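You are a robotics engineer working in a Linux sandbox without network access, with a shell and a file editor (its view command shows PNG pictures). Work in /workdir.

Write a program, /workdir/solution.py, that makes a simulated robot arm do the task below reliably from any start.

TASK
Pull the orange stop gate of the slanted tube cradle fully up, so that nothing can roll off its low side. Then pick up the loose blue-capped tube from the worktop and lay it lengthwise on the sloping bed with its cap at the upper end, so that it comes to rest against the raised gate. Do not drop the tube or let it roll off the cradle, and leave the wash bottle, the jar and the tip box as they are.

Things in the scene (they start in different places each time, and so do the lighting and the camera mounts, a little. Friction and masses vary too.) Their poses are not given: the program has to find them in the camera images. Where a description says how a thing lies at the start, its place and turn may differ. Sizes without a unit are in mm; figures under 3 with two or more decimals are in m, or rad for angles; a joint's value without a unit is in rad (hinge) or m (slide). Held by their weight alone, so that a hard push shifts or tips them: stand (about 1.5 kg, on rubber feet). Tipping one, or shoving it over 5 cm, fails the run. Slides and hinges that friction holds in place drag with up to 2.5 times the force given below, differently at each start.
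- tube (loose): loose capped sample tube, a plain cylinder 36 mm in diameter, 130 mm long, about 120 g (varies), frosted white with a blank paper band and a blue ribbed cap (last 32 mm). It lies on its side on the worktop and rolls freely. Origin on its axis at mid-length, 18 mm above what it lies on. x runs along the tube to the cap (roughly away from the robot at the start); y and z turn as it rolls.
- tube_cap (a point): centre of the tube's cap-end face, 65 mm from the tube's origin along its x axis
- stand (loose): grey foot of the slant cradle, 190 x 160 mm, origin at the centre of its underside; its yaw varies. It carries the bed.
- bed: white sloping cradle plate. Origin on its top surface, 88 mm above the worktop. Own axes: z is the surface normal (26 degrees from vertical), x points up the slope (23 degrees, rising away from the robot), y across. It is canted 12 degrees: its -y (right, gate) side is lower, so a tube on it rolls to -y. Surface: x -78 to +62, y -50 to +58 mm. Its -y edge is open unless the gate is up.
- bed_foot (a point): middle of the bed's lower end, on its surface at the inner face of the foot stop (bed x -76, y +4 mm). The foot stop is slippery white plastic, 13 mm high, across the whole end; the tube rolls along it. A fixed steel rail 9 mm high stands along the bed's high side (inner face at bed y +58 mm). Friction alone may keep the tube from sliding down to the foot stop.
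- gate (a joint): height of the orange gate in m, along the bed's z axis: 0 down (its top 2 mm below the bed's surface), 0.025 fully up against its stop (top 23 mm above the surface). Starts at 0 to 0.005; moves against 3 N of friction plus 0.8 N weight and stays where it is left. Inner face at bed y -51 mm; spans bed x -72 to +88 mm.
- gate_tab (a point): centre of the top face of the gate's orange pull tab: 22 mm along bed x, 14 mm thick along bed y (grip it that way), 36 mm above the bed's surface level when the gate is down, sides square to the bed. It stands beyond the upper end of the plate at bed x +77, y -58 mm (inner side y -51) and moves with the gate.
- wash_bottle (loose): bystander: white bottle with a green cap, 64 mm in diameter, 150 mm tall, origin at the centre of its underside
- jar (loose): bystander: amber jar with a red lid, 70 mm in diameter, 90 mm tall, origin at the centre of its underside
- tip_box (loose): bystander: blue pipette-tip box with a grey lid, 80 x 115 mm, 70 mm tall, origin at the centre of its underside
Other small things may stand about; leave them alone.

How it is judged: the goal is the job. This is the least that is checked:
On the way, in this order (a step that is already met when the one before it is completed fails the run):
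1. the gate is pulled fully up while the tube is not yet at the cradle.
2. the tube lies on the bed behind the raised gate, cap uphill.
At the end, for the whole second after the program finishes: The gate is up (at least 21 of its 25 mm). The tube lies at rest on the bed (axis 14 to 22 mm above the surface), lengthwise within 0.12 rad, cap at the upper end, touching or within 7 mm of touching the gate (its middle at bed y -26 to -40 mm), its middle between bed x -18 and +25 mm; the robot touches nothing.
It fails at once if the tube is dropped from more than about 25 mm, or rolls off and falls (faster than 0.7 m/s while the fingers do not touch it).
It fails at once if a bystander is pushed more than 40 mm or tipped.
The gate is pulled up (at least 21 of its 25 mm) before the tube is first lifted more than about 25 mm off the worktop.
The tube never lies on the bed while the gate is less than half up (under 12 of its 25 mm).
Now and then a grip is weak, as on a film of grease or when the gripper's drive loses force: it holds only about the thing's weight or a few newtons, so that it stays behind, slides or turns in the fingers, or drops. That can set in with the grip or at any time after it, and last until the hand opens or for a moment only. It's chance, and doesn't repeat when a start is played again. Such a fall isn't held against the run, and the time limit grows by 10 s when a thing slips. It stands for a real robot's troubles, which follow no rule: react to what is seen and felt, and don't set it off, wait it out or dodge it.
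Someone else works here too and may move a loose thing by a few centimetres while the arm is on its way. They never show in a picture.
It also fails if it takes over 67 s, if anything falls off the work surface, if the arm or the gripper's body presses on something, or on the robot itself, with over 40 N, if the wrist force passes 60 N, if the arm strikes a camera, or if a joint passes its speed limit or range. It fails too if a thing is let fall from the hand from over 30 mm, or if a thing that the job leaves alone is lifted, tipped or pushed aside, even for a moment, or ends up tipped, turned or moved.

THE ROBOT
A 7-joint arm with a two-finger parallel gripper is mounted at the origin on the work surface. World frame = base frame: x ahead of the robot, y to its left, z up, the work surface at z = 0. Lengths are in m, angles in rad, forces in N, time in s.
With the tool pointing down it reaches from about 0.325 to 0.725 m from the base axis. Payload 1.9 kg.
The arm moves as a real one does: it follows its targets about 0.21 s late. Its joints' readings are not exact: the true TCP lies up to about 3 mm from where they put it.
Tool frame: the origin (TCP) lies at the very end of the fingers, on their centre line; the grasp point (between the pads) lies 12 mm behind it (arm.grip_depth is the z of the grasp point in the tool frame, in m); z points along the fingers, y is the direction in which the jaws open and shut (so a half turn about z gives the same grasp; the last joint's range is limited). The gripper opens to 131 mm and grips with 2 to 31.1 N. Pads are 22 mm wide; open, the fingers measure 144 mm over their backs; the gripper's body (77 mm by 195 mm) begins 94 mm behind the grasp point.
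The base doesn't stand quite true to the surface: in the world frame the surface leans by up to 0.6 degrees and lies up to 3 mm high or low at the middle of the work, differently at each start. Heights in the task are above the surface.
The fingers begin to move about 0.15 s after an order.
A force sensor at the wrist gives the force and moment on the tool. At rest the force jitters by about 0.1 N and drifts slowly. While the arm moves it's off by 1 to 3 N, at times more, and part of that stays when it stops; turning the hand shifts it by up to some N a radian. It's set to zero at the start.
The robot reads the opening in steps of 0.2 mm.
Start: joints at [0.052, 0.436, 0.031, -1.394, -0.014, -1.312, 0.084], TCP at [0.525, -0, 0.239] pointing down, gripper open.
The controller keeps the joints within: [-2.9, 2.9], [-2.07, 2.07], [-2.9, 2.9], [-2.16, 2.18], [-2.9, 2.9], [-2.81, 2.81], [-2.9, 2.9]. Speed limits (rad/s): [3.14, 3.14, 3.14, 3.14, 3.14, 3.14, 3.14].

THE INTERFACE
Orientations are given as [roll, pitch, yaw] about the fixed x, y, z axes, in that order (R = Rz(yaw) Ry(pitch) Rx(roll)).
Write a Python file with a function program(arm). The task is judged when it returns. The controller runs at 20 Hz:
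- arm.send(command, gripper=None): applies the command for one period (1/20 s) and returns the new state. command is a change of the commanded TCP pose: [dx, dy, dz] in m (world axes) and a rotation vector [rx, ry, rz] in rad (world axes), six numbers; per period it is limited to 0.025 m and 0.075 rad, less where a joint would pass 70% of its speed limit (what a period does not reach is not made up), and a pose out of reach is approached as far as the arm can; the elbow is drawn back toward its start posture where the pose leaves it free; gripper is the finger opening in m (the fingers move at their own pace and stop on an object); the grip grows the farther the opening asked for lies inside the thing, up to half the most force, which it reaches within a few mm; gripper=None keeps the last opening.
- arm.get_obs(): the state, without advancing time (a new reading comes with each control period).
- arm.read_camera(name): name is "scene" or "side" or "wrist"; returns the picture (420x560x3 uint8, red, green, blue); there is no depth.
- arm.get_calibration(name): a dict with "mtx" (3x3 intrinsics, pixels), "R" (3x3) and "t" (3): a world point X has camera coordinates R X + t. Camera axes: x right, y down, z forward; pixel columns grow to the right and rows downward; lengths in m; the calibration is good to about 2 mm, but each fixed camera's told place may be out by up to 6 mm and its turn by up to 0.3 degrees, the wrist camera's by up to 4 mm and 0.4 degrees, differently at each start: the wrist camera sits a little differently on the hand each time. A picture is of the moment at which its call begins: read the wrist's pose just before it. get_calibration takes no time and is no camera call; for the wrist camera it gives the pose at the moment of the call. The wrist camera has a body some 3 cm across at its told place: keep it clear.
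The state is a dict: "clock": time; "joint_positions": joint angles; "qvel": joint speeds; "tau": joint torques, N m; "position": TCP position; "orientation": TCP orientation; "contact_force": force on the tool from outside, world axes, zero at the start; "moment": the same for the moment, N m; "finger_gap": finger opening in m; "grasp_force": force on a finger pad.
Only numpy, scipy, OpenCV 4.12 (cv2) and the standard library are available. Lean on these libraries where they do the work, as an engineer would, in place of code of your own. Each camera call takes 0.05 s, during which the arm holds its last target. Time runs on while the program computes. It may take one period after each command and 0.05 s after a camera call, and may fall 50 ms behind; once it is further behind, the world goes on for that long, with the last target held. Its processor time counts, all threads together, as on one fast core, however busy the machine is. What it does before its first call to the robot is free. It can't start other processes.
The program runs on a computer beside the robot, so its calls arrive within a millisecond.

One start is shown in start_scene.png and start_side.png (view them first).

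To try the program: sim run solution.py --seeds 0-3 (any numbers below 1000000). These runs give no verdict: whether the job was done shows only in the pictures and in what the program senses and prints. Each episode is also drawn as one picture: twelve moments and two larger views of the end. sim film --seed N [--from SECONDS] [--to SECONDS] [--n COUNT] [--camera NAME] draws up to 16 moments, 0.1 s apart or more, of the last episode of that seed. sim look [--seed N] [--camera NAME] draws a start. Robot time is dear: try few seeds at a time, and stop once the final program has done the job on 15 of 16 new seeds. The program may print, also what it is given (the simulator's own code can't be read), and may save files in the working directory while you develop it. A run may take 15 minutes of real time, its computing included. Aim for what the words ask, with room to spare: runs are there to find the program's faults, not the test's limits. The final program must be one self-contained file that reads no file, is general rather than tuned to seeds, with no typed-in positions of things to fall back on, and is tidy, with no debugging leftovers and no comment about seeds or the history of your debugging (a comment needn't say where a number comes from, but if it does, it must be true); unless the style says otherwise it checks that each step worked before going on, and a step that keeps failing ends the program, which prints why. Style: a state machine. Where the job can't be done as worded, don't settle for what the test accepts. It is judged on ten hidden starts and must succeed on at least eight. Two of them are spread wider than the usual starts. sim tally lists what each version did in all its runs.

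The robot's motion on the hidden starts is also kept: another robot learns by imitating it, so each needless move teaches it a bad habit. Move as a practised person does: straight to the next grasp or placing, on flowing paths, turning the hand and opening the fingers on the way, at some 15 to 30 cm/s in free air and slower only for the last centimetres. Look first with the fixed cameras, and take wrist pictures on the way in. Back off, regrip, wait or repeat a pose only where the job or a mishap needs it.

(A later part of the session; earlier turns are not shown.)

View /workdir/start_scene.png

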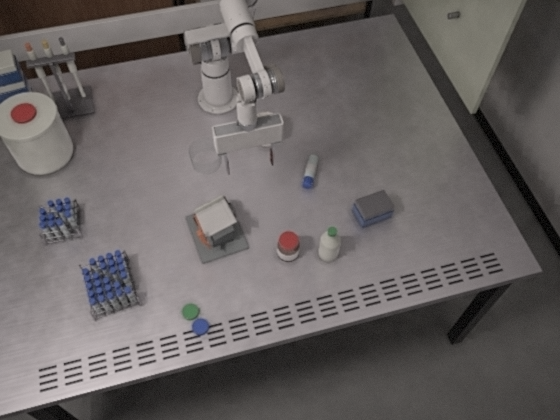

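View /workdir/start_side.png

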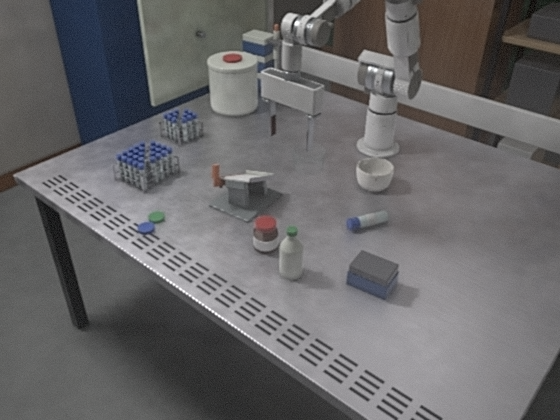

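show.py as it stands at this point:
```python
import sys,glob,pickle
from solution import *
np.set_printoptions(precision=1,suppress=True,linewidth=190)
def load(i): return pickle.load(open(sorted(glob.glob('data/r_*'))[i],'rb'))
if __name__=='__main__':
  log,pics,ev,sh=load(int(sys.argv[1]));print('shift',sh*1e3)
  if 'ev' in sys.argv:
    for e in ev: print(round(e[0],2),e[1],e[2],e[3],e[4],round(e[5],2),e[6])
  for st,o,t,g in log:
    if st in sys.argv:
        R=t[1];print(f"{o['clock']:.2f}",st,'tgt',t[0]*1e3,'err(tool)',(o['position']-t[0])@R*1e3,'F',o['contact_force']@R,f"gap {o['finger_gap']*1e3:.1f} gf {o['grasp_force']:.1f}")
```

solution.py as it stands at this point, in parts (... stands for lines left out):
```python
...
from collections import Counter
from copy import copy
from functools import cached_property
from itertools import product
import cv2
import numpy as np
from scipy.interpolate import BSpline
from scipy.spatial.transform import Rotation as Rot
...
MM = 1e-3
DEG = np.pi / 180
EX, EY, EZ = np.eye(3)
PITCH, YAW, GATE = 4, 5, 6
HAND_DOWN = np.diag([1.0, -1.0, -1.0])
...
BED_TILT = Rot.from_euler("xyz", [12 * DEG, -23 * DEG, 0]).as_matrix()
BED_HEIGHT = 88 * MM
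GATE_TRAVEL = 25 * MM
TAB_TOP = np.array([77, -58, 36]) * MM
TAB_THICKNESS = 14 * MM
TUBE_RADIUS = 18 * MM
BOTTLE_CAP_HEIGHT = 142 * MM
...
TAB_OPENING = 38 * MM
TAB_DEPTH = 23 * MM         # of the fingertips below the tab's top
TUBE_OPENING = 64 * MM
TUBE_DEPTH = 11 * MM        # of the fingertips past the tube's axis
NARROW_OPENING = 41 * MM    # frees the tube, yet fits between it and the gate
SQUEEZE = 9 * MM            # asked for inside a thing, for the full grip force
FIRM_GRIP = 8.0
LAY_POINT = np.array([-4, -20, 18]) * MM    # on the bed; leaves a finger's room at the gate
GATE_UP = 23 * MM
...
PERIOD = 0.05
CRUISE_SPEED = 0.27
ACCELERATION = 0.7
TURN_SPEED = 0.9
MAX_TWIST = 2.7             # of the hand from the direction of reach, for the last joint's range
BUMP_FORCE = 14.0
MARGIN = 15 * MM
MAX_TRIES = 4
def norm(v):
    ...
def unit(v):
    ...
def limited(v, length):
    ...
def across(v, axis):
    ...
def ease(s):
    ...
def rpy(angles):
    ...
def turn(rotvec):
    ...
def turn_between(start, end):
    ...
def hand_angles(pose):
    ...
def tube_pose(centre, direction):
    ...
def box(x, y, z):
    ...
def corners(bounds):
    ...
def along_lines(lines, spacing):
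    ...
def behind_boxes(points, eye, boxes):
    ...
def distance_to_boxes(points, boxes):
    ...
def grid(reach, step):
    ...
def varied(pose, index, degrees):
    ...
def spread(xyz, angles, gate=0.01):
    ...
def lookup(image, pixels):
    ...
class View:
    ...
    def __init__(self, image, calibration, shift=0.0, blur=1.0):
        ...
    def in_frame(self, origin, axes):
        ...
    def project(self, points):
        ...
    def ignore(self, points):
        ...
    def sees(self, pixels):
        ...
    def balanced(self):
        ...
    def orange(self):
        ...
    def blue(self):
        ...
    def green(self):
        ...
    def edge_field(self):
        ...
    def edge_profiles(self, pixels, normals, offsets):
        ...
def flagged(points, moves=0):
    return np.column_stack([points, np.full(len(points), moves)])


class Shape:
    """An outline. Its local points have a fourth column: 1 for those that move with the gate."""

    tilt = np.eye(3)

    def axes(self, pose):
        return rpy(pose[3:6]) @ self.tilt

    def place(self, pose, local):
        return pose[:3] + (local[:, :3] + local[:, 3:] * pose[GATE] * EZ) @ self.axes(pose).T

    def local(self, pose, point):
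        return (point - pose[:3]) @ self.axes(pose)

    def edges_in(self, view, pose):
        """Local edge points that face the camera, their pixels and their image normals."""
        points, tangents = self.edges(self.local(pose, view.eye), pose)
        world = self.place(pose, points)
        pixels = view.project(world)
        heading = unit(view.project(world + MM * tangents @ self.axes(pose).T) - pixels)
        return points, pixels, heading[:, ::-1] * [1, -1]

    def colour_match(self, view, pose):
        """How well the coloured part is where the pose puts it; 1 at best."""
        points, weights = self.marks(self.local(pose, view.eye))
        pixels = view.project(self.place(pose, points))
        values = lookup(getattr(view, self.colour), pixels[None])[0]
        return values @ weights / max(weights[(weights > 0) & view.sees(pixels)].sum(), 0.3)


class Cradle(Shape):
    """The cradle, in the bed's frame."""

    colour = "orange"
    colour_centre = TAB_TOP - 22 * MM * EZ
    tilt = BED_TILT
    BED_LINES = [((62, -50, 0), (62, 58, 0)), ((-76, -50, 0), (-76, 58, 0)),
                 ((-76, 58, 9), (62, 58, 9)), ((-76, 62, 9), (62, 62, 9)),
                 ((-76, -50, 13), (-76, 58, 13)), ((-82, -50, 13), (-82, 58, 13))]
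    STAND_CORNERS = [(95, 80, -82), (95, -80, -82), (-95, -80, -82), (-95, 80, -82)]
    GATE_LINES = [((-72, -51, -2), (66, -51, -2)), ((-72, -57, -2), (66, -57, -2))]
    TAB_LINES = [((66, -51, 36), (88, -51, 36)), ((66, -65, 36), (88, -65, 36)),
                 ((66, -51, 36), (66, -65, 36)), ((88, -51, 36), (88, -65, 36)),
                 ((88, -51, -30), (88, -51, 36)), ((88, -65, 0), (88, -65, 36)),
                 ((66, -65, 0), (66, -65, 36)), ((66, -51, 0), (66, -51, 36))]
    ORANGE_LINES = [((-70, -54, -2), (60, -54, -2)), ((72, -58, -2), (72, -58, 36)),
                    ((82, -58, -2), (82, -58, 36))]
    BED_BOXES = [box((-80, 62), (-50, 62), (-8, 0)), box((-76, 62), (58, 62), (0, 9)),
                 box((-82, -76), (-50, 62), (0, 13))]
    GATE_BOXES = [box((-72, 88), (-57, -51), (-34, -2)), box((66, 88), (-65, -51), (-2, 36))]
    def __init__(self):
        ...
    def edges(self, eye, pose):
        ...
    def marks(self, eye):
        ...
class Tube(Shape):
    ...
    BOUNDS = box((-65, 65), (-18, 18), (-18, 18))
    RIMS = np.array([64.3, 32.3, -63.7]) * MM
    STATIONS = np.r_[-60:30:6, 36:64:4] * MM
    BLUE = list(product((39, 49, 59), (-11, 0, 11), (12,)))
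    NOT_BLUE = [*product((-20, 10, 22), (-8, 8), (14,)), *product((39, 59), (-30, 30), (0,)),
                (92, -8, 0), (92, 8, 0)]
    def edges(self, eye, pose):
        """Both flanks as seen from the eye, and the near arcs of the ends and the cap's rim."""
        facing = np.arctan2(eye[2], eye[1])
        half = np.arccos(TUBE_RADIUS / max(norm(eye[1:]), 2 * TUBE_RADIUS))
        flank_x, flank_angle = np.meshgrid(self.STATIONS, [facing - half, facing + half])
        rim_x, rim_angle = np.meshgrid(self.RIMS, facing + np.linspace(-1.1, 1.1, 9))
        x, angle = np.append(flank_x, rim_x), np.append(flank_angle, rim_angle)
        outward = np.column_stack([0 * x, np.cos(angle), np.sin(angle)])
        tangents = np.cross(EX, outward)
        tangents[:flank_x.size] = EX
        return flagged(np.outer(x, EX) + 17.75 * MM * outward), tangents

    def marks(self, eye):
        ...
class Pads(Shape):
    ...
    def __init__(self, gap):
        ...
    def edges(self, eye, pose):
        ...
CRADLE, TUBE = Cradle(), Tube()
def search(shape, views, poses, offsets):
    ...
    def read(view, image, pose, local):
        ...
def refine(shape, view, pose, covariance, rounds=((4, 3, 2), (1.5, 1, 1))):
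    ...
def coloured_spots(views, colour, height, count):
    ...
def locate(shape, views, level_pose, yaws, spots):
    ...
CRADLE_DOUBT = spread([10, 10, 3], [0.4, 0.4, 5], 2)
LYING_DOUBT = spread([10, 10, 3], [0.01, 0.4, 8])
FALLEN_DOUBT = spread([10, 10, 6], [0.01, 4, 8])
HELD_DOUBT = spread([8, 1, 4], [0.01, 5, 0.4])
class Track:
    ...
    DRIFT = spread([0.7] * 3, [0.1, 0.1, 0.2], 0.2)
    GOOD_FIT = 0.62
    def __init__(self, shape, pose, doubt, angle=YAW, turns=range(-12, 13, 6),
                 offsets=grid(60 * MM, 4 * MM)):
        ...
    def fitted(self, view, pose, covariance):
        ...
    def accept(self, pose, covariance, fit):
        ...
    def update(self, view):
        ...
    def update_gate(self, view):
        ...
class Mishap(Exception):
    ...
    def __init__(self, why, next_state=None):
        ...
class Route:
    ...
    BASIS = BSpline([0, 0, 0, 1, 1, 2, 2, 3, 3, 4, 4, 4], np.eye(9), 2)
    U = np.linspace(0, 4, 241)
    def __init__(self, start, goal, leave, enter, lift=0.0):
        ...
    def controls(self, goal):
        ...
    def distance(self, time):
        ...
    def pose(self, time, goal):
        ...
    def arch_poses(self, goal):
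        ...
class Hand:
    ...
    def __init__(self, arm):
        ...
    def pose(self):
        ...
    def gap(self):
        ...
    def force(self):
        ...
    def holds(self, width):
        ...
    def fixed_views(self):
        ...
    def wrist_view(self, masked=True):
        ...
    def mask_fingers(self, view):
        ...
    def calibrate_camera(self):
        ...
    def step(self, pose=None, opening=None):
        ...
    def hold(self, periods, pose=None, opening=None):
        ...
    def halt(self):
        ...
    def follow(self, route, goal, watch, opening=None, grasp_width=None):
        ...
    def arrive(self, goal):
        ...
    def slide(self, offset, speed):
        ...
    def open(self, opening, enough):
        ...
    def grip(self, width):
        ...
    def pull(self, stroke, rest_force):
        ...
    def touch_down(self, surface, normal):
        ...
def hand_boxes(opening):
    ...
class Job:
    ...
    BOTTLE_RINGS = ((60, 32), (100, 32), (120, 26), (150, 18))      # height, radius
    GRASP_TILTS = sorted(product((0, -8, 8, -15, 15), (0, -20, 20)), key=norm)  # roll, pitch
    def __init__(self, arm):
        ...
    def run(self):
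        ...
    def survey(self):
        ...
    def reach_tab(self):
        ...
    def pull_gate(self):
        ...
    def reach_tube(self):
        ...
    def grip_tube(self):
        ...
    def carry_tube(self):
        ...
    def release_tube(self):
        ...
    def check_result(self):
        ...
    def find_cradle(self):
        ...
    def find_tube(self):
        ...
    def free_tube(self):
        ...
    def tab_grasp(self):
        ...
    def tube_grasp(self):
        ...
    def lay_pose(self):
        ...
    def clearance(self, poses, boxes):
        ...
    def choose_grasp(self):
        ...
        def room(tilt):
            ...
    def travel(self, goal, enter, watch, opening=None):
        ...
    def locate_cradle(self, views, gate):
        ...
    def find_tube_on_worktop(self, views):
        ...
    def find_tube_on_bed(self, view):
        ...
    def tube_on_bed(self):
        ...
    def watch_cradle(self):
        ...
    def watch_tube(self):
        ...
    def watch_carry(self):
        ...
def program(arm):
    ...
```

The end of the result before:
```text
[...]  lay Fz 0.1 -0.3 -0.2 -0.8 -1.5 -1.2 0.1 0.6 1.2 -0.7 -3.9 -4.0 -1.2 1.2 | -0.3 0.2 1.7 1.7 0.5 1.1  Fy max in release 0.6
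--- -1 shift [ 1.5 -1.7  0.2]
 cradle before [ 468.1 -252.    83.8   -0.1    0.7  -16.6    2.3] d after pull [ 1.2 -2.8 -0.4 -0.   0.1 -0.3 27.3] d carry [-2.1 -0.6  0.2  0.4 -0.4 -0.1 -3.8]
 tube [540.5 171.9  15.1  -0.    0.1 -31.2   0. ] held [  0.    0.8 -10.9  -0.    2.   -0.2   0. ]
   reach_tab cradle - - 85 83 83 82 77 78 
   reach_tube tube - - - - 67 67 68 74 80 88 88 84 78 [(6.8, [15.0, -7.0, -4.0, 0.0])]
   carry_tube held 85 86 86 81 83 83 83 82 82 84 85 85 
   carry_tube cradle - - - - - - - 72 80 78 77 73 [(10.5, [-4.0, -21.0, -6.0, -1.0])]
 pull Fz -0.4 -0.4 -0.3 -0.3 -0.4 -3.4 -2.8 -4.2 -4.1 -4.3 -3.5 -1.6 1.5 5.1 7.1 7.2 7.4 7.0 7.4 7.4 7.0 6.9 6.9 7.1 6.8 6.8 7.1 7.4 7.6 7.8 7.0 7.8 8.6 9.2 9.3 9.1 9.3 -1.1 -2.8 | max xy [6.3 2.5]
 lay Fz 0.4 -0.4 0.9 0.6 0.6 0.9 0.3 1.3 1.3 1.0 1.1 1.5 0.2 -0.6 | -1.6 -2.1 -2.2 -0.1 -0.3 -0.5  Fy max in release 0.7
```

```bash
cd /workdir; python3 show.py -1 ev | grep -v held | tail -32;  python3 show.py -2 ev | grep -v held | tail -32; python3 show.py -4 reach_tab | tail -24
```

```text
1.47 reach_tab cradle True [ 467.8 -254.4   84.2    0.1    0.7  -17.     1.8] 0.83 7
1.72 reach_tab cradle True [ 468.2 -253.9   83.8    0.1    0.7  -16.8    1.9] 0.82 8
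1.97 reach_tab cradle True [ 468.6 -252.8   83.7    0.     0.7  -16.7    2.2] 0.77 9
2.22 reach_tab cradle True [ 468.1 -252.    83.8   -0.1    0.7  -16.6    2.3] 0.78 10
4.52 pull_gate cradle True [ 469.3 -254.8   83.4   -0.1    0.8  -16.9   29.6] 0.77 11
4.77 reach_tube tube False [531.4 186.8  18.    0.    0.  -36.    0. ] 0.0 12
5.02 reach_tube tube False [531.4 186.8  18.    0.    0.  -36.    0. ] 0.0 13
5.27 reach_tube tube False [531.4 186.8  18.    0.    0.  -36.    0. ] 0.0 14
5.52 reach_tube tube False [531.4 186.8  18.    0.    0.  -36.    0. ] 0.0 15
5.77 reach_tube tube True [527.5 174.9  20.4   0.    0.3 -31.5   0. ] 0.67 16
6.02 reach_tube tube True [527.3 175.2  21.2  -0.    0.4 -31.3   0. ] 0.67 17
6.27 reach_tube tube True [526.2 177.5  21.1  -0.    0.4 -31.7   0. ] 0.68 18
6.52 reach_tube tube True [526.3 178.9  20.3  -0.    0.5 -31.5   0. ] 0.74 19
6.77 reach_tube tube True [541.  172.3  16.7  -0.    0.3 -31.2   0. ] 0.8 20
7.02 reach_tube tube True [540.8 172.6  15.6  -0.    0.3 -31.3   0. ] 0.88 21
7.27 reach_tube tube True [540.6 172.1  14.9  -0.    0.2 -31.2   0. ] 0.88 22
7.52 reach_tube tube True [540.5 171.9  14.9  -0.    0.1 -31.2   0. ] 0.84 23
7.77 reach_tube tube True [540.5 171.9  15.1  -0.    0.1 -31.2   0. ] 0.78 24
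8.52 carry_tube cradle False [ 469.3 -254.8   83.4   -0.1    0.8  -16.9   29.6] 0.77 25
8.77 carry_tube cradle False [ 469.3 -254.8   83.4   -0.1    0.8  -16.9   29.6] 0.77 26
9.02 carry_tube cradle False [ 469.3 -254.8   83.4   -0.1    0.8  -16.9   29.6] 0.77 27
9.27 carry_tube cradle False [ 469.3 -254.8   83.4   -0.1    0.8  -16.9   29.6] 0.77 28
9.52 carry_tube cradle False [ 469.3 -254.8   83.4   -0.1    0.8  -16.9   29.6] 0.77 29
9.77 carry_tube cradle False [ 469.3 -254.8   83.4   -0.1    0.8  -16.9   29.6] 0.77 30
10.02 carry_tube cradle False [ 469.3 -254.8   83.4   -0.1    0.8  -16.9   29.6] 0.77 31
10.27 carry_tube cradle True [ 471.6 -235.3   88.7   -0.1    0.8  -16.8   28.5] 0.72 32
10.52 carry_tube cradle True [ 467.3 -256.4   82.7    0.1    0.7  -17.5   27.5] 0.8 33
10.77 carry_tube cradle True [ 467.1 -256.3   82.6    0.     0.6  -17.3   27. ] 0.78 34
11.02 carry_tube cradle True [ 467.2 -255.5   83.2    0.2    0.5  -17.1   26.3] 0.77 35
11.27 carry_tube cradle True [ 467.1 -255.4   83.5    0.3    0.4  -17.    25.9] 0.73 36
12.82 check_result cradle True [ 467.  -255.8   84.     0.4    0.3  -17.    23.7] 0.79 38
12.82 check_result tube True [ 443.8 -286.7   89.2   -0.   -24.2  -17.2    0. ] 0.89 38
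5.55 reach_tube tube True [584.6 240.8  20.2   0.   -0.2   1.6   0. ] 0.87 17
5.8 reach_tube tube True [585.  240.2  19.7   0.   -0.3   1.5   0. ] 0.88 18
6.05 reach_tube tube True [585.5 239.5  19.6   0.   -0.4   1.3   0. ] 0.84 19
6.3 reach_tube tube True [586.  238.9  19.7   0.   -0.4   1.5   0. ] 0.88 20
6.55 reach_tube tube True [586.1 238.6  19.8   0.   -0.4   1.7   0. ] 0.83 21
6.8 reach_tube tube True [586.1 238.4  19.8   0.   -0.4   1.7   0. ] 0.82 22
7.6 carry_tube cradle False [ 492.1 -131.3   88.9    0.3    0.2  -19.7   24.3] 0.81 23
7.85 carry_tube cradle False [ 492.1 -131.3   88.9    0.3    0.2  -19.7   24.3] 0.81 24
8.1 carry_tube cradle False [ 492.1 -131.3   88.9    0.3    0.2  -19.7   24.3] 0.81 25
8.35 carry_tube cradle False [ 492.1 -131.3   88.9    0.3    0.2  -19.7   24.3] 0.81 26
8.6 carry_tube cradle False [ 492.1 -131.3   88.9    0.3    0.2  -19.7   24.3] 0.81 27
8.85 carry_tube cradle False [ 492.1 -131.3   88.9    0.3    0.2  -19.7   24.3] 0.81 28
9.1 carry_tube cradle False [ 492.1 -131.3   88.9    0.3    0.2  -19.7   24.3] 0.81 29
9.35 carry_tube cradle True [ 493.  -131.9   88.8    0.3    0.2  -19.7   25. ] 0.8 30
9.6 carry_tube cradle True [ 492.5 -131.7   88.7    0.4    0.4  -19.7   25.3] 0.79 31
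9.85 carry_tube cradle True [ 492.3 -131.8   89.2    0.4    0.4  -19.7   25. ] 0.78 32
10.1 carry_tube cradle True [ 492.1 -131.9   89.2    0.4    0.4  -19.7   24.8] 0.78 33
11.7 check_result cradle True [ 492.3 -131.9   89.4    0.6    0.4  -19.8   21.3] 0.78 35
11.95 reach_tab cradle True [ 492.2 -131.9   89.5    0.7    0.4  -19.8   21.7] 0.78 36
12.2 reach_tab cradle True [ 492.3 -131.7   89.6    0.7    0.4  -19.7   21.9] 0.78 37
12.45 reach_tab cradle True [ 492.4 -131.5   89.5    0.7    0.3  -19.7   22. ] 0.8 38
12.7 reach_tab cradle True [ 492.3 -131.3   88.9    0.7    0.2  -19.6   22.4] 0.86 39
12.95 reach_tab cradle True [ 492.1 -131.1   88.5    0.6    0.2  -19.5   22.9] 0.84 40
13.2 reach_tab cradle True [ 491.9 -131.2   88.6    0.5    0.2  -19.4   23.4] 0.79 41
14.95 pull_gate cradle True [ 491.4 -132.6   88.7    0.3   -0.   -19.9   29. ] 0.76 42
15.6 check_result cradle True [ 488.7 -132.6   88.9    0.3   -0.1  -20.3   22.8] 0.81 47
19.15 carry_tube cradle True [ 488.3 -133.4   89.7    0.5    0.1  -20.1   23.7] 0.77 48
19.4 carry_tube cradle True [ 488.4 -133.4   89.7    0.6    0.1  -20.1   23.6] 0.77 49
19.65 carry_tube cradle True [ 488.7 -133.2   89.6    0.6    0.2  -20.2   23.5] 0.74 50
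19.9 carry_tube cradle True [ 488.6 -133.4   89.8    0.6    0.1  -20.2   23.4] 0.73 51
21.6 check_result cradle True [ 488.8 -133.    89.4    0.7    0.2  -20.2   22.7] 0.79 53
21.6 check_result tube True [ 464.3 -162.8   95.8    0.   -24.9  -20.1    0. ] 0.87 53
1.87 reach_tab tgt [691.1 -84.9 120.9] err(tool) [  3.    1.2 -12.2] F [ 0.6 -0.9 -1.6] gap 38.0 gf 0.0
1.92 reach_tab tgt [691.5 -84.4 119.5] err(tool) [  3.4   1.5 -11.2] F [ 0.6 -0.1 -0.6] gap 38.0 gf 0.0
1.97 reach_tab tgt [691.9 -83.9 118.3] err(tool) [  3.4   1.7 -10.1] F [ 0.4 -0.9 -0.1] gap 38.0 gf 0.0
2.07 reach_tab tgt [691.9 -83.9 118.3] err(tool) [ 3.1  1.6 -5.7] F [-0.  -0.3  0.2] gap 38.0 gf 0.0
2.12 reach_tab tgt [691.9 -83.8 118.3] err(tool) [ 2.9  1.6 -4.3] F [-0.1 -0.3  0.4] gap 38.0 gf 0.0
2.17 reach_tab tgt [691.9 -83.8 118.3] err(tool) [ 2.9  1.7 -3.5] F [ 0.2 -0.1  0.5] gap 38.0 gf 0.0
2.22 reach_tab tgt [691.9 -83.8 118.3] err(tool) [ 3.   1.8 -3. ] F [0.1 0.2 0.4] gap 38.0 gf 0.0
2.27 reach_tab tgt [691.9 -83.8 118.3] err(tool) [ 3.1  1.7 -2.7] F [ 0.4 -0.  -0.1] gap 38.0 gf 0.0
2.32 reach_tab tgt [691.9 -83.8 118.3] err(tool) [ 3.1  1.7 -2.4] F [ 0.4 -0.2  0. ] gap 38.0 gf 0.0
2.37 reach_tab tgt [691.9 -83.8 118.3] err(tool) [ 3.   1.7 -2.2] F [ 0.3 -0.1  0.1] gap 38.0 gf 0.0
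2.42 reach_tab tgt [691.9 -83.8 118.3] err(tool) [ 3.   1.8 -2.1] F [ 0.1 -0.  -0.1] gap 38.0 gf 0.0
2.47 reach_tab tgt [691.9 -83.8 118.3] err(tool) [ 2.9  1.8 -2. ] F [ 0. -0.  0.] gap 38.0 gf 0.0
2.52 reach_tab tgt [691.9 -83.8 118.3] err(tool) [ 2.9  1.7 -2. ] F [ 0.  -0.3 -0.1] gap 38.0 gf 0.0
2.57 reach_tab tgt [691.9 -83.8 118.3] err(tool) [ 2.9  1.7 -1.9] F [-0.  -0.2  0.2] gap 38.0 gf 0.0
2.62 reach_tab tgt [691.9 -83.8 118.3] err(tool) [ 2.9  1.7 -1.8] F [ 0.2 -0.2 -0.1] gap 38.0 gf 0.0
2.67 reach_tab tgt [691.9 -83.8 118.3] err(tool) [ 2.9  1.6 -1.8] F [ 0.1 -0.2 -0.1] gap 38.0 gf 0.0
2.72 reach_tab tgt [691.9 -83.8 118.3] err(tool) [ 2.9  1.6 -1.7] F [ 0.1 -0.1 -0. ] gap 38.0 gf 0.0
2.77 reach_tab tgt [691.9 -83.8 118.3] err(tool) [ 2.9  1.5 -1.7] F [-0.  -0.2 -0. ] gap 38.0 gf 0.0
2.82 reach_tab tgt [691.9 -83.8 118.3] err(tool) [ 2.9  1.5 -1.7] F [-0.  -0.2 -0.1] gap 38.0 gf 0.0
2.87 reach_tab tgt [691.9 -83.8 118.3] err(tool) [ 2.9  1.5 -1.6] F [ 0.  -0.3  0.1] gap 38.0 gf 0.0
2.92 reach_tab tgt [693.8 -84.6 120.2] err(tool) [ 0.8  0.4 -0.2] F [-0.  -0.2  0. ] gap 38.0 gf 0.0
2.97 reach_tab tgt [692.4 -84.2 119.4] err(tool) [ 2.1  1.  -0.5] F [-0.1 -0.3 -0.1] gap 38.0 gf 0.0
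3.02 reach_tab tgt [691.8 -83.8 118.5] err(tool) [ 2.6  1.3 -1.1] F [ 0.  -0.1  0.1] gap 38.0 gf 0.0
3.07 reach_tab tgt [691.9 -83.8 118.3] err(tool) [ 2.1  1.3 -1.2] F [-0.1 -0.1 -0.1] gap 38.0 gf 0.0
```

```bash
cd /workdir; cat > zoom.py <<'E'
from show import *
U=np.array([1e3]*3+[1/DEG]*3+[1e3]);out=[]
for a in sys.argv[1:]:
    r,i,x,y=map(int,a.split(','));log,pics,ev,sh=load(r)
    n,o,k,im,st=pics[i];R=rpy(o['orientation']);v=View(im,k,R@sh);f=2.5
    im=cv2.resize(cv2.convertScaleAbs(im,alpha=1.25)[y:y+240,x:x+240],None,fx=f,fy=f,interpolation=cv2.INTER_CUBIC)
    for e in ev:
        if e[6]==i:
            shape=CRADLE if e[2]=='cradle' else TUBE;vv=v.in_frame(o['position'],R) if e[2]=='held' else v
            for u in shape.edges_in(vv,e[4]/U)[1]: cv2.circle(im,tuple((((u.clip(-999,999)-[x,y]+.5)*f-.5)*16).round().astype(int)),16,(0,255,0) if e[3] else (255,0,0),-1,cv2.LINE_AA,4)
    cv2.putText(im,a,(5,15),0,.5,(255,255,0));out.append(im)
while len(out)%3: out.append(out[0]*0)
cv2.imwrite('m.png',np.vstack([np.hstack(out[j:j+3]) for j in range(0,len(out),3)])[...,::-1])
E
python3 zoom.py -1,11,120,180 -2,42,120,180 -1,32,320,100 -2,35,170,60 -2,47,170,150 -1,38,170,60 -1,16,0,180 -1,18,50,180 -2,48,170,100
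```

View /workdir/m.png

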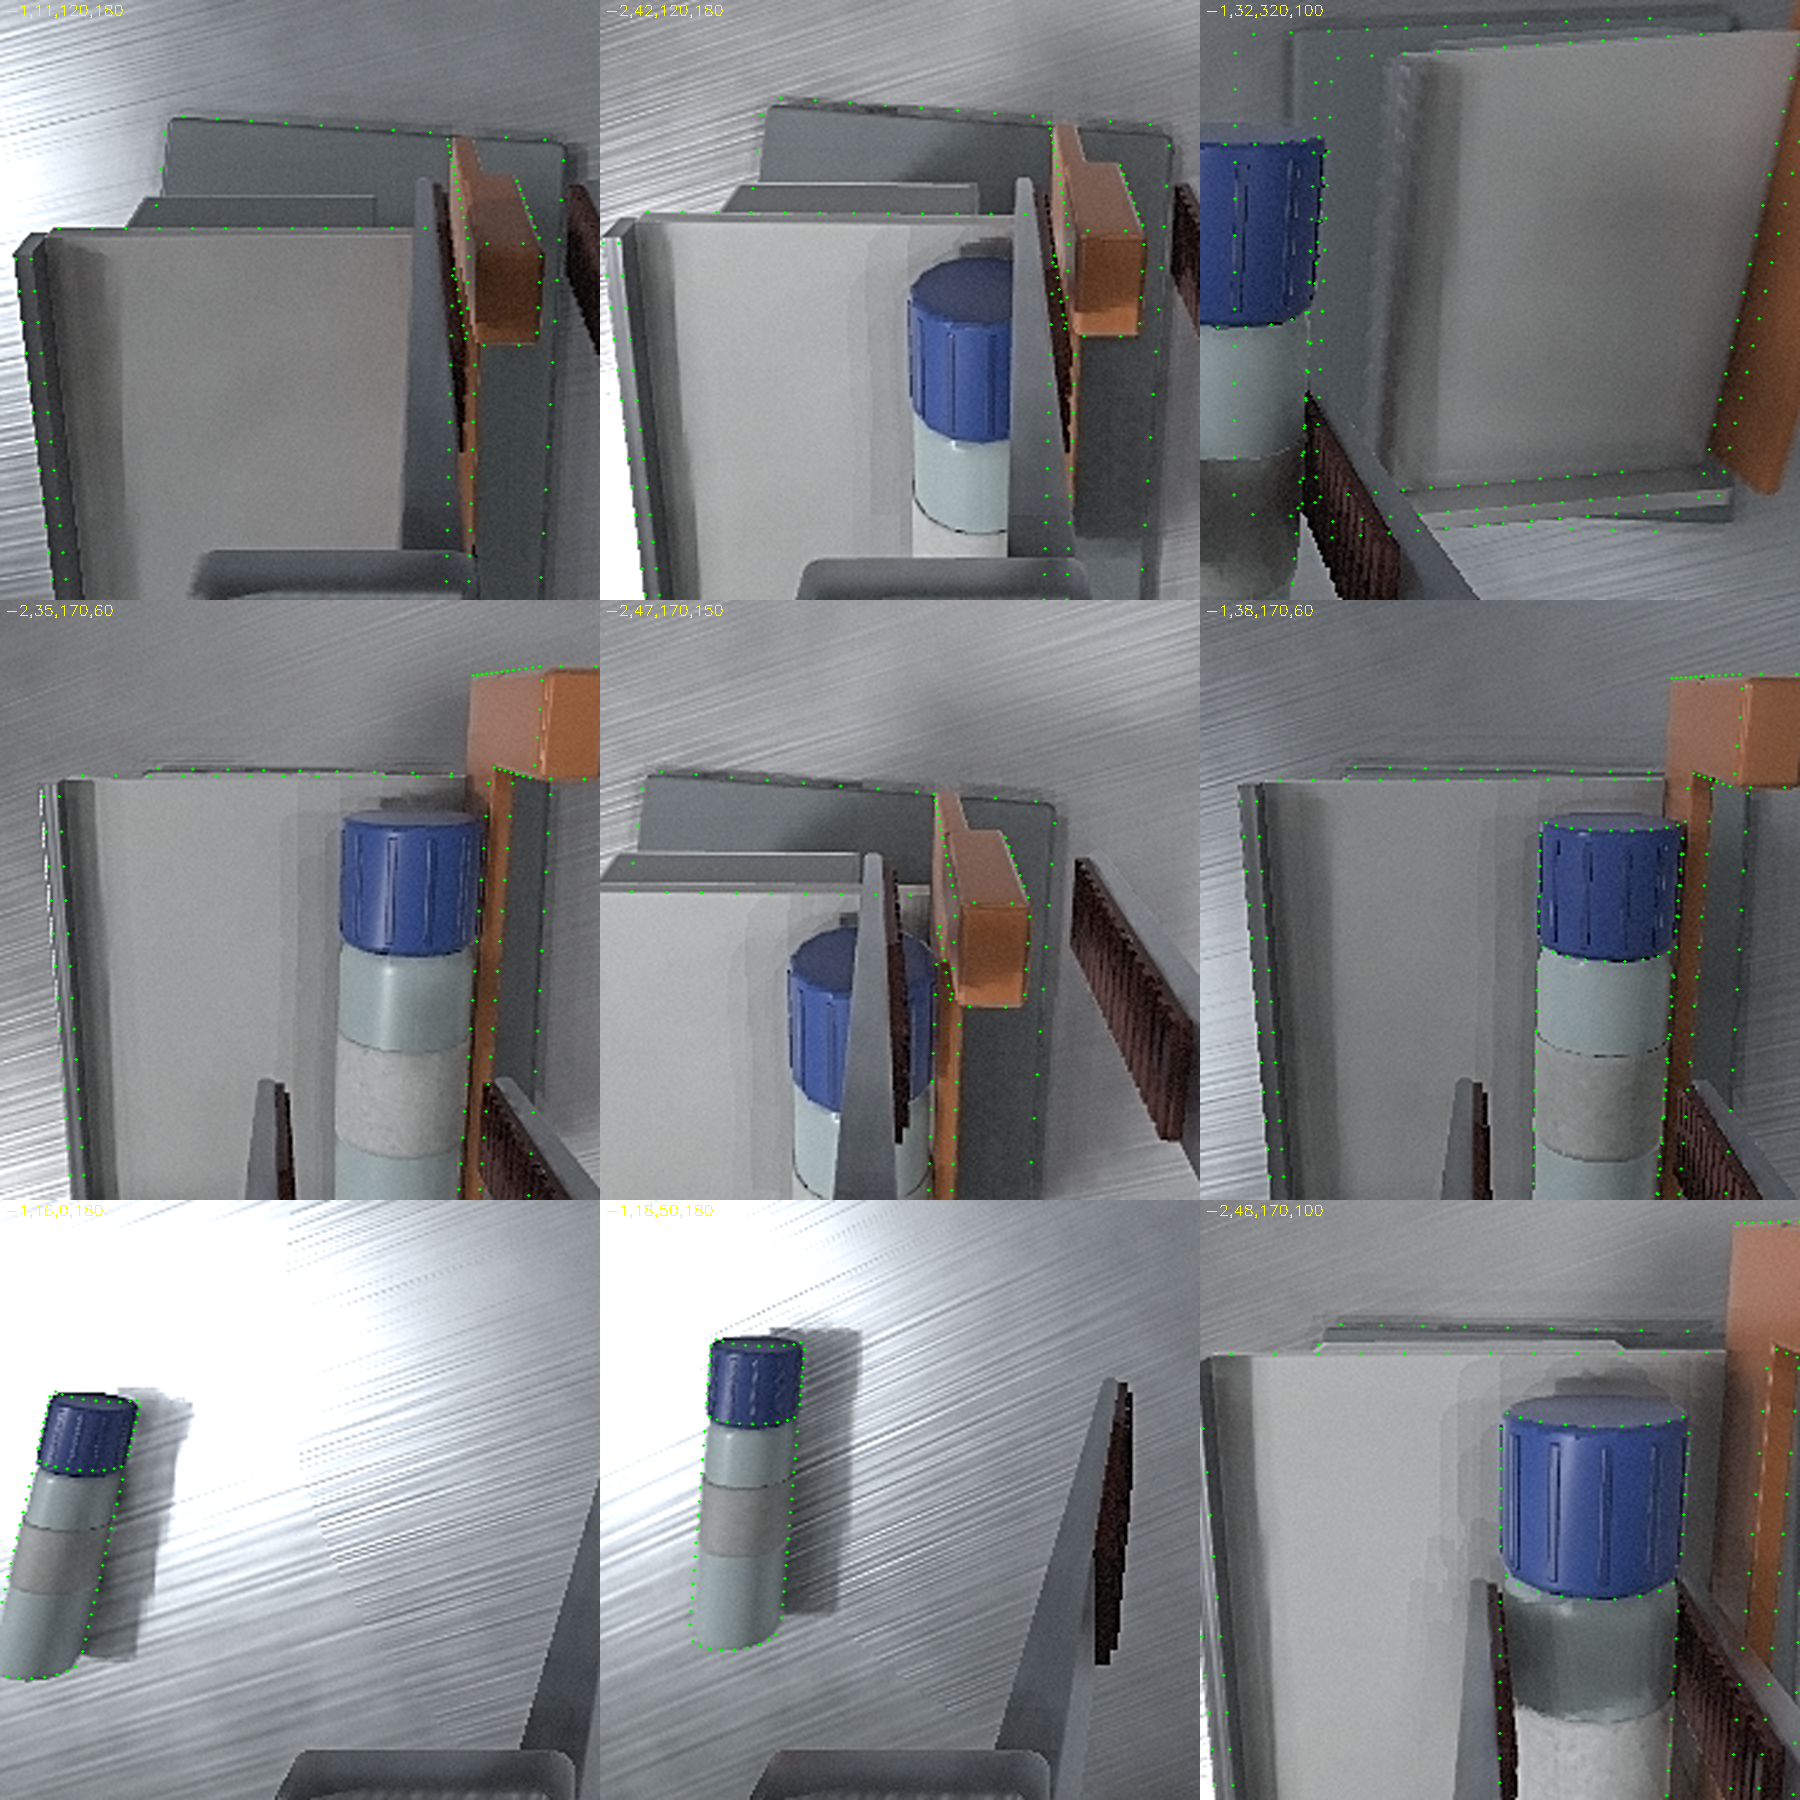

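```bash
cd /workdir; python3 - <<'E'
s=open('solution.py').read()
s=s.replace('''    BED_LINES = [((62, -50, 0), (62, 58, 0)), ((-76, -50, 0), (-76, 58, 0)),
''','''    BED_LINES = [((62, -50, 0), (62, 58, 0)), ((62, -50, -6), (62, 58, -6)),
                 ((-76, -50, 0), (-76, 58, 0)), ((-76, -50, 0), (62, -50, 0)),
''').replace("box((-80, 62), (-50, 62), (-8, 0))","box((-80, 62), (-50, 62), (-6, 0))")
s=s.replace('''        """Both flanks as seen from the eye, and the near arcs of the ends and the cap's rim."""''','''        """Both flanks as seen from the eye, and what shows of the ends' and the cap's rims."""''')
s=s.replace('''        x, angle = np.append(flank_x, rim_x), np.append(flank_angle, rim_angle)
''','''        x, angle = np.append(flank_x, rim_x), np.append(flank_angle, rim_angle)
        for end in (0, -1):
            if eye[0] / self.RIMS[end] > 1.15:
                x, angle = np.append(x, rim_x[:, end]), np.append(angle, rim_angle[:, end] + np.pi)
''')
open('solution.py','w').write(s)
E
cat > bundle.py <<'E'
from show import *
from scipy.optimize import least_squares
from scipy.sparse import lil_matrix
U=np.array([1e3]*3+[1/DEG]*3+[1e3])
class Fake:
    def __init__(s,p): s.p=p
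    def get_obs(s): return s.p[1]
    def get_calibration(s,n): return s.p[2]
    def read_camera(s,n): return s.p[3]
def view(p,sh):
    h=Hand(Fake(p));h.camera_shift=sh;v=h.wrist_view()
    if p[4]=='carry_tube': v.in_frame(*h.pose).ignore(corners(TUBE.BOUNDS)-[0,0,.011])
    return v
if __name__=='__main__':
  # residual of each model line, per kind of view, with the gate held at its known height
  C=CRADLE;stand=np.array(C.STAND_CORNERS)@BED_TILT
  lines=[(l,0) for l in C.BED_LINES]+[(l,0) for l in zip(stand,np.roll(stand,1,0))]+[(l,1) for l in C.GATE_LINES+C.TAB_LINES]
  def which(p):
    d=[norm(np.cross(p[:3]*1e3-l[0],unit(np.subtract(l[1],l[0]))))+9*(m!=p[3]) for l,m in lines];return int(np.argmin(d))
  res={}
  for r in range(-5,0):
    log,pics,ev,sh=load(r);good=[e for e in ev if e[2]=='cradle' and e[3]]
    ref=[e for e in good if e[1]=='carry_tube' and e[0]<12][-1][4]/U;ref[6]=.025
    for i,p in enumerate(pics):
        if p[0]!='wrist' or p[4] not in('pull_gate','reach_tube','carry_tube','check_result') or p[1]['clock']>13: continue
        v=view(p,sh)
        if v.sees(C.edges_in(v,ref)[1]).mean()<.4: continue
        if p[4]=='check_result': v.ignore(C.place(ref,flagged(corners(TUBE.BOUNDS)+[-.01,-.033,.018])))
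        q,_,f=refine(C,v,ref,spread([1.5,1.5,1],[.3,.3,.3],.01),((2,1.5),(1,1)))
        pts,px,n=C.edges_in(v,q);off=np.arange(-4,5.);c=v.edge_profiles(px,n,off);m=np.zeros(len(px))
        for _ in range(6): w=c*np.exp(-.5*(off-m[:,None])**2);m=w@off/(w.sum(1)+1e-9)
        ok=v.sees(px)&(w.sum(1)>.003);ids=np.array([which(a) for a in pts])
        for j in set(ids[ok]): res.setdefault((p[4],j),[]).append(np.median(m[ok&(ids==j)]))
        g=[refine(C,v,q,spread([2,2,1],[.3,.3,.5],4),R)[0][6]*1e3 for R in(((2,1.5),(1,1)),((4,3,2),(1.5,1,1)))]
        print(r,i,p[4],C.local(q,v.eye)*1e3,round(f,2),np.array(g))
  for j,(l,m) in enumerate(lines):
    print(np.round(l).astype(int).tolist(),*[f"| {np.median(res[s,j]):+.1f}±{np.std(res[s,j]):.1f}" if (s,j) in res else '|    -    ' for s in('pull_gate','reach_tube','carry_tube','check_result')])
E
python3 bundle.py
```

```text
-5 11 reach_tube [158.7 -30.5 221.3] 0.85 [24.3 24.9]
-5 12 reach_tube [156.9 -30.3 243.4] 0.87 [23.8 23.8]
-5 13 reach_tube [154.8 -24.5 261.6] 0.89 [24.1 25. ]
-5 14 reach_tube [143.6  18.1 252.9] 0.85 [24.5 24.6]
-5 15 reach_tube [129.4  81.2 230. ] 0.87 [24.9 24.8]
-5 16 reach_tube [118.1 150.  201.7] 0.89 [24.6 24.6]
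-5 29 carry_tube [ 80.7 159.7 223.9] 0.82 [24.9 24.5]
-5 30 carry_tube [ 79.3  86.4 239.3] 0.82 [25.1 24.9]
-5 31 carry_tube [ 79.8  25.7 244. ] 0.84 [24.8 24.7]
-5 32 carry_tube [ 79.7   7.  228.2] 0.81 [23.9 23.8]
-5 33 carry_tube [ 79.3   4.8 202.6] 0.76 [23.9 23.7]
-5 34 carry_tube [ 79.5   4.3 188.9] 0.81 [24.3 23.7]
-5 35 carry_tube [ 78.6   5.1 179.9] 0.78 [24.1 24. ]
-4 10 pull_gate [162.  -36.7 222.7] 0.86 [25.2 24.9]
-4 11 reach_tube [158.7 -38.  219.7] 0.81 [25.  25.4]
-4 12 reach_tube [157.2 -35.9 240. ] 0.85 [24.8 24.7]
-4 13 reach_tube [151.3  -5.9 252.5] 0.84 [24.5 24.4]
-4 14 reach_tube [145.5  53.3 234.9] 0.84 [24.6 24.6]
-4 15 reach_tube [143.6 111.4 203.8] 0.86 [24.9 24.9]
-4 16 reach_tube [140.  162.7 166.8] 0.84 [25. 25.]
-4 24 carry_tube [119.3 175.6 214.9] 0.79 [25. 25.]
-4 25 carry_tube [104.8 120.4 239.7] 0.86 [24.9 24.9]
-4 26 carry_tube [ 92.   55.1 246.2] 0.85 [24.9 24.7]
-4 27 carry_tube [ 84.4  18.6 221.6] 0.85 [24.5 24.8]
-4 28 carry_tube [ 83.4  13.6 195.9] 0.83 [24.7 24.7]
-4 29 check_result [ 82.7  12.1 237.4] 0.84 [24.2 24.4]
-4 30 check_result [ 82.5  12.4 244.9] 0.85 [24.5 24.7]
-4 31 check_result [ 82.3  12.3 245.9] 0.85 [24.3 24.6]
-3 10 pull_gate [165.2 -35.4 218.9] 0.79 [23.3 23.4]
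-3 11 reach_tube [161.5 -35.  217.9] 0.8 [23.5 23.7]
-3 12 reach_tube [160.  -33.7 241.6] 0.83 [23.4 22.8]
-3 13 reach_tube [155.3  -3.3 269.4] 0.8 [24.7 24. ]
-3 14 reach_tube [146.8  60.4 269.3] 0.72 [23.7 23.7]
-3 15 reach_tube [139.  130.  252.1] 0.75 [24.  24.1]
-3 29 carry_tube [ 88.3 211.6 228.5] 0.78 [25. 25.]
-3 30 carry_tube [ 85.  138.7 243.1] 0.77 [24.1 24.1]
-3 31 carry_tube [ 83.5  65.1 246.6] 0.75 [24.3 24.1]
-3 32 carry_tube [ 81.3  16.3 226.6] 0.78 [24.1 24.3]
-3 33 carry_tube [ 81.    5.7 200.9] 0.78 [23.4 23.3]
-3 34 check_result [ 78.8   3.4 238.6] 0.78 [23.4 23.5]
-3 35 check_result [ 78.6   3.7 246.2] 0.8 [23.2 23.4]
-3 36 check_result [ 78.2   3.3 247.5] 0.78 [23.3 23.8]
-2 10 pull_gate [160.9 -34.6 218.2] 0.81 [25.1 25.3]
-2 11 reach_tube [158.6 -33.8 216.7] 0.81 [24.3 24.5]
-2 12 reach_tube [157.7 -32.8 241.1] 0.83 [23.8 24.2]
-2 13 reach_tube [155.5  -1.  267.4] 0.83 [24.3 24.3]
-2 14 reach_tube [149.1  62.8 264.2] 0.81 [24.5 24.6]
-2 15 reach_tube [144.8 132.3 244.4] 0.88 [25.1 24.7]
-2 29 carry_tube [101.8 181.4 232.2] 0.86 [25. 25.]
-2 30 carry_tube [ 91.7 107.5 248. ] 0.8 [25.1 25.1]
-2 31 carry_tube [ 85.5  39.5 246.4] 0.78 [25.1 25.1]
-2 32 carry_tube [ 83.9   9.8 220. ] 0.71 [23.1 22.8]
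-2 33 carry_tube [ 81.8   5.8 196.3] 0.74 [23.7 23.9]
-2 34 check_result [ 80.3   3.7 239.3] 0.75 [23.5 23.6]
-2 35 check_result [ 80.7   3.6 246.8] 0.77 [23.6 23.7]
-1 11 pull_gate [166.1 -32.5 223.4] 0.81 [24.5 24.7]
-1 12 reach_tube [162.9 -32.1 220.4] 0.8 [23.8 24.3]
-1 13 reach_tube [160.7 -30.4 242.9] 0.81 [24.6 24.5]
-1 14 reach_tube [155.8  -0.  270.4] 0.84 [24.7 25.2]
-1 15 reach_tube [148.1  62.3 270.8] 0.81 [25.5 25.6]
-1 16 reach_tube [140.7 129.2 255.6] 0.79 [25.3 25.6]
-1 17 reach_tube [137.6 194.3 234. ] 0.83 [25. 25.]
-1 31 carry_tube [104.3 225.3 220.5] 0.84 [25. 25.]
-1 32 carry_tube [ 97.9 155.1 238.3] 0.78 [23.7 28.8]
-1 33 carry_tube [ 92.7  91.1 247.6] 0.81 [24.7 24.7]
-1 34 carry_tube [ 90.1  38.4 238.3] 0.8 [25.3 25.2]
-1 35 carry_tube [ 87.9  10.4 213.1] 0.77 [24.  24.3]
-1 36 carry_tube [ 86.6   4.7 192.3] 0.74 [24.5 24.5]
-1 37 check_result [ 85.    4.  238.4] 0.79 [24.3 24.1]
-1 38 check_result [ 84.8   4.2 246.1] 0.79 [24.6 24.5]
-1 39 check_result [ 84.5   3.9 246.9] 0.79 [24.3 24.6]
[[62, -50, 0], [62, 58, 0]] | -0.0±0.9 | -0.0±0.8 | -0.9±0.6 | -0.6±0.4
[[62, -50, -6], [62, 58, -6]] | -0.0±0.1 | +0.2±0.6 | +0.3±0.8 | +0.3±0.6
[[-76, -50, 0], [-76, 58, 0]] |    -     | -0.0±0.4 | -0.0±0.9 | +0.1±0.8
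[[-76, -50, 0], [62, -50, 0]] |    -     | -0.4±0.4 | -0.3±0.4 | -0.2±0.5
[[-76, 58, 9], [62, 58, 9]] | -0.3±0.1 | -0.1±0.2 | -0.0±0.5 | -0.3±0.2
[[-76, 62, 9], [62, 62, 9]] | +0.4±0.1 | +0.4±0.2 | +0.4±0.6 | +0.2±0.3
[[-76, -50, 13], [-76, 58, 13]] |    -     | -0.0±0.4 | +0.0±0.5 | +0.0±0.5
[[-82, -50, 13], [-82, 58, 13]] |    -     | +0.0±0.3 | +0.0±0.5 | -0.1±0.4
[[55, 55, -127], [-119, 70, -54]] | +1.0±0.1 | +0.5±0.6 | +0.5±0.4 |    -    
[[55, -102, -94], [55, 55, -127]] | +0.0±0.6 | +0.3±0.5 | +0.4±0.5 | +0.5±0.7
[[-119, -86, -21], [55, -102, -94]] | +0.1±0.4 | +0.1±0.6 | +0.0±0.6 | -0.0±0.2
[[-119, 70, -54], [-119, -86, -21]] |    -     | +0.8±0.6 | +0.9±0.6 | +0.2±1.0
[[-72, -51, -2], [66, -51, -2]] |    -     | -0.6±1.2 | -0.8±0.4 | -1.9±0.3
[[-72, -57, -2], [66, -57, -2]] | -0.4±0.0 | +0.1±0.4 | +0.2±0.5 | -0.1±0.2
[[66, -51, 36], [88, -51, 36]] | -1.1±0.4 | -0.9±1.0 | -0.4±0.7 | -1.1±0.7
[[66, -65, 36], [88, -65, 36]] | +0.3±0.5 | +0.7±0.4 | +1.6±0.5 | +1.1±0.2
[[66, -51, 36], [66, -65, 36]] | +1.0±0.7 | +1.0±0.4 | +0.1±0.4 | +0.2±0.3
[[88, -51, 36], [88, -65, 36]] | -1.2±1.2 | -0.5±0.7 | -1.5±0.5 | -1.1±0.3
[[88, -51, -30], [88, -51, 36]] | +0.0±0.3 | +0.2±0.7 | -0.9±0.4 | -0.8±0.4
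[[88, -65, 0], [88, -65, 36]] | -0.9±0.5 | -1.4±0.7 | -1.7±0.2 |    -    
[[66, -65, 0], [66, -65, 36]] |    -     |    -     |    -     |    -    
[[66, -51, 0], [66, -51, 36]] | +1.7±0.0 | +1.5±0.9 | +1.1±0.5 | +1.0±0.6
```

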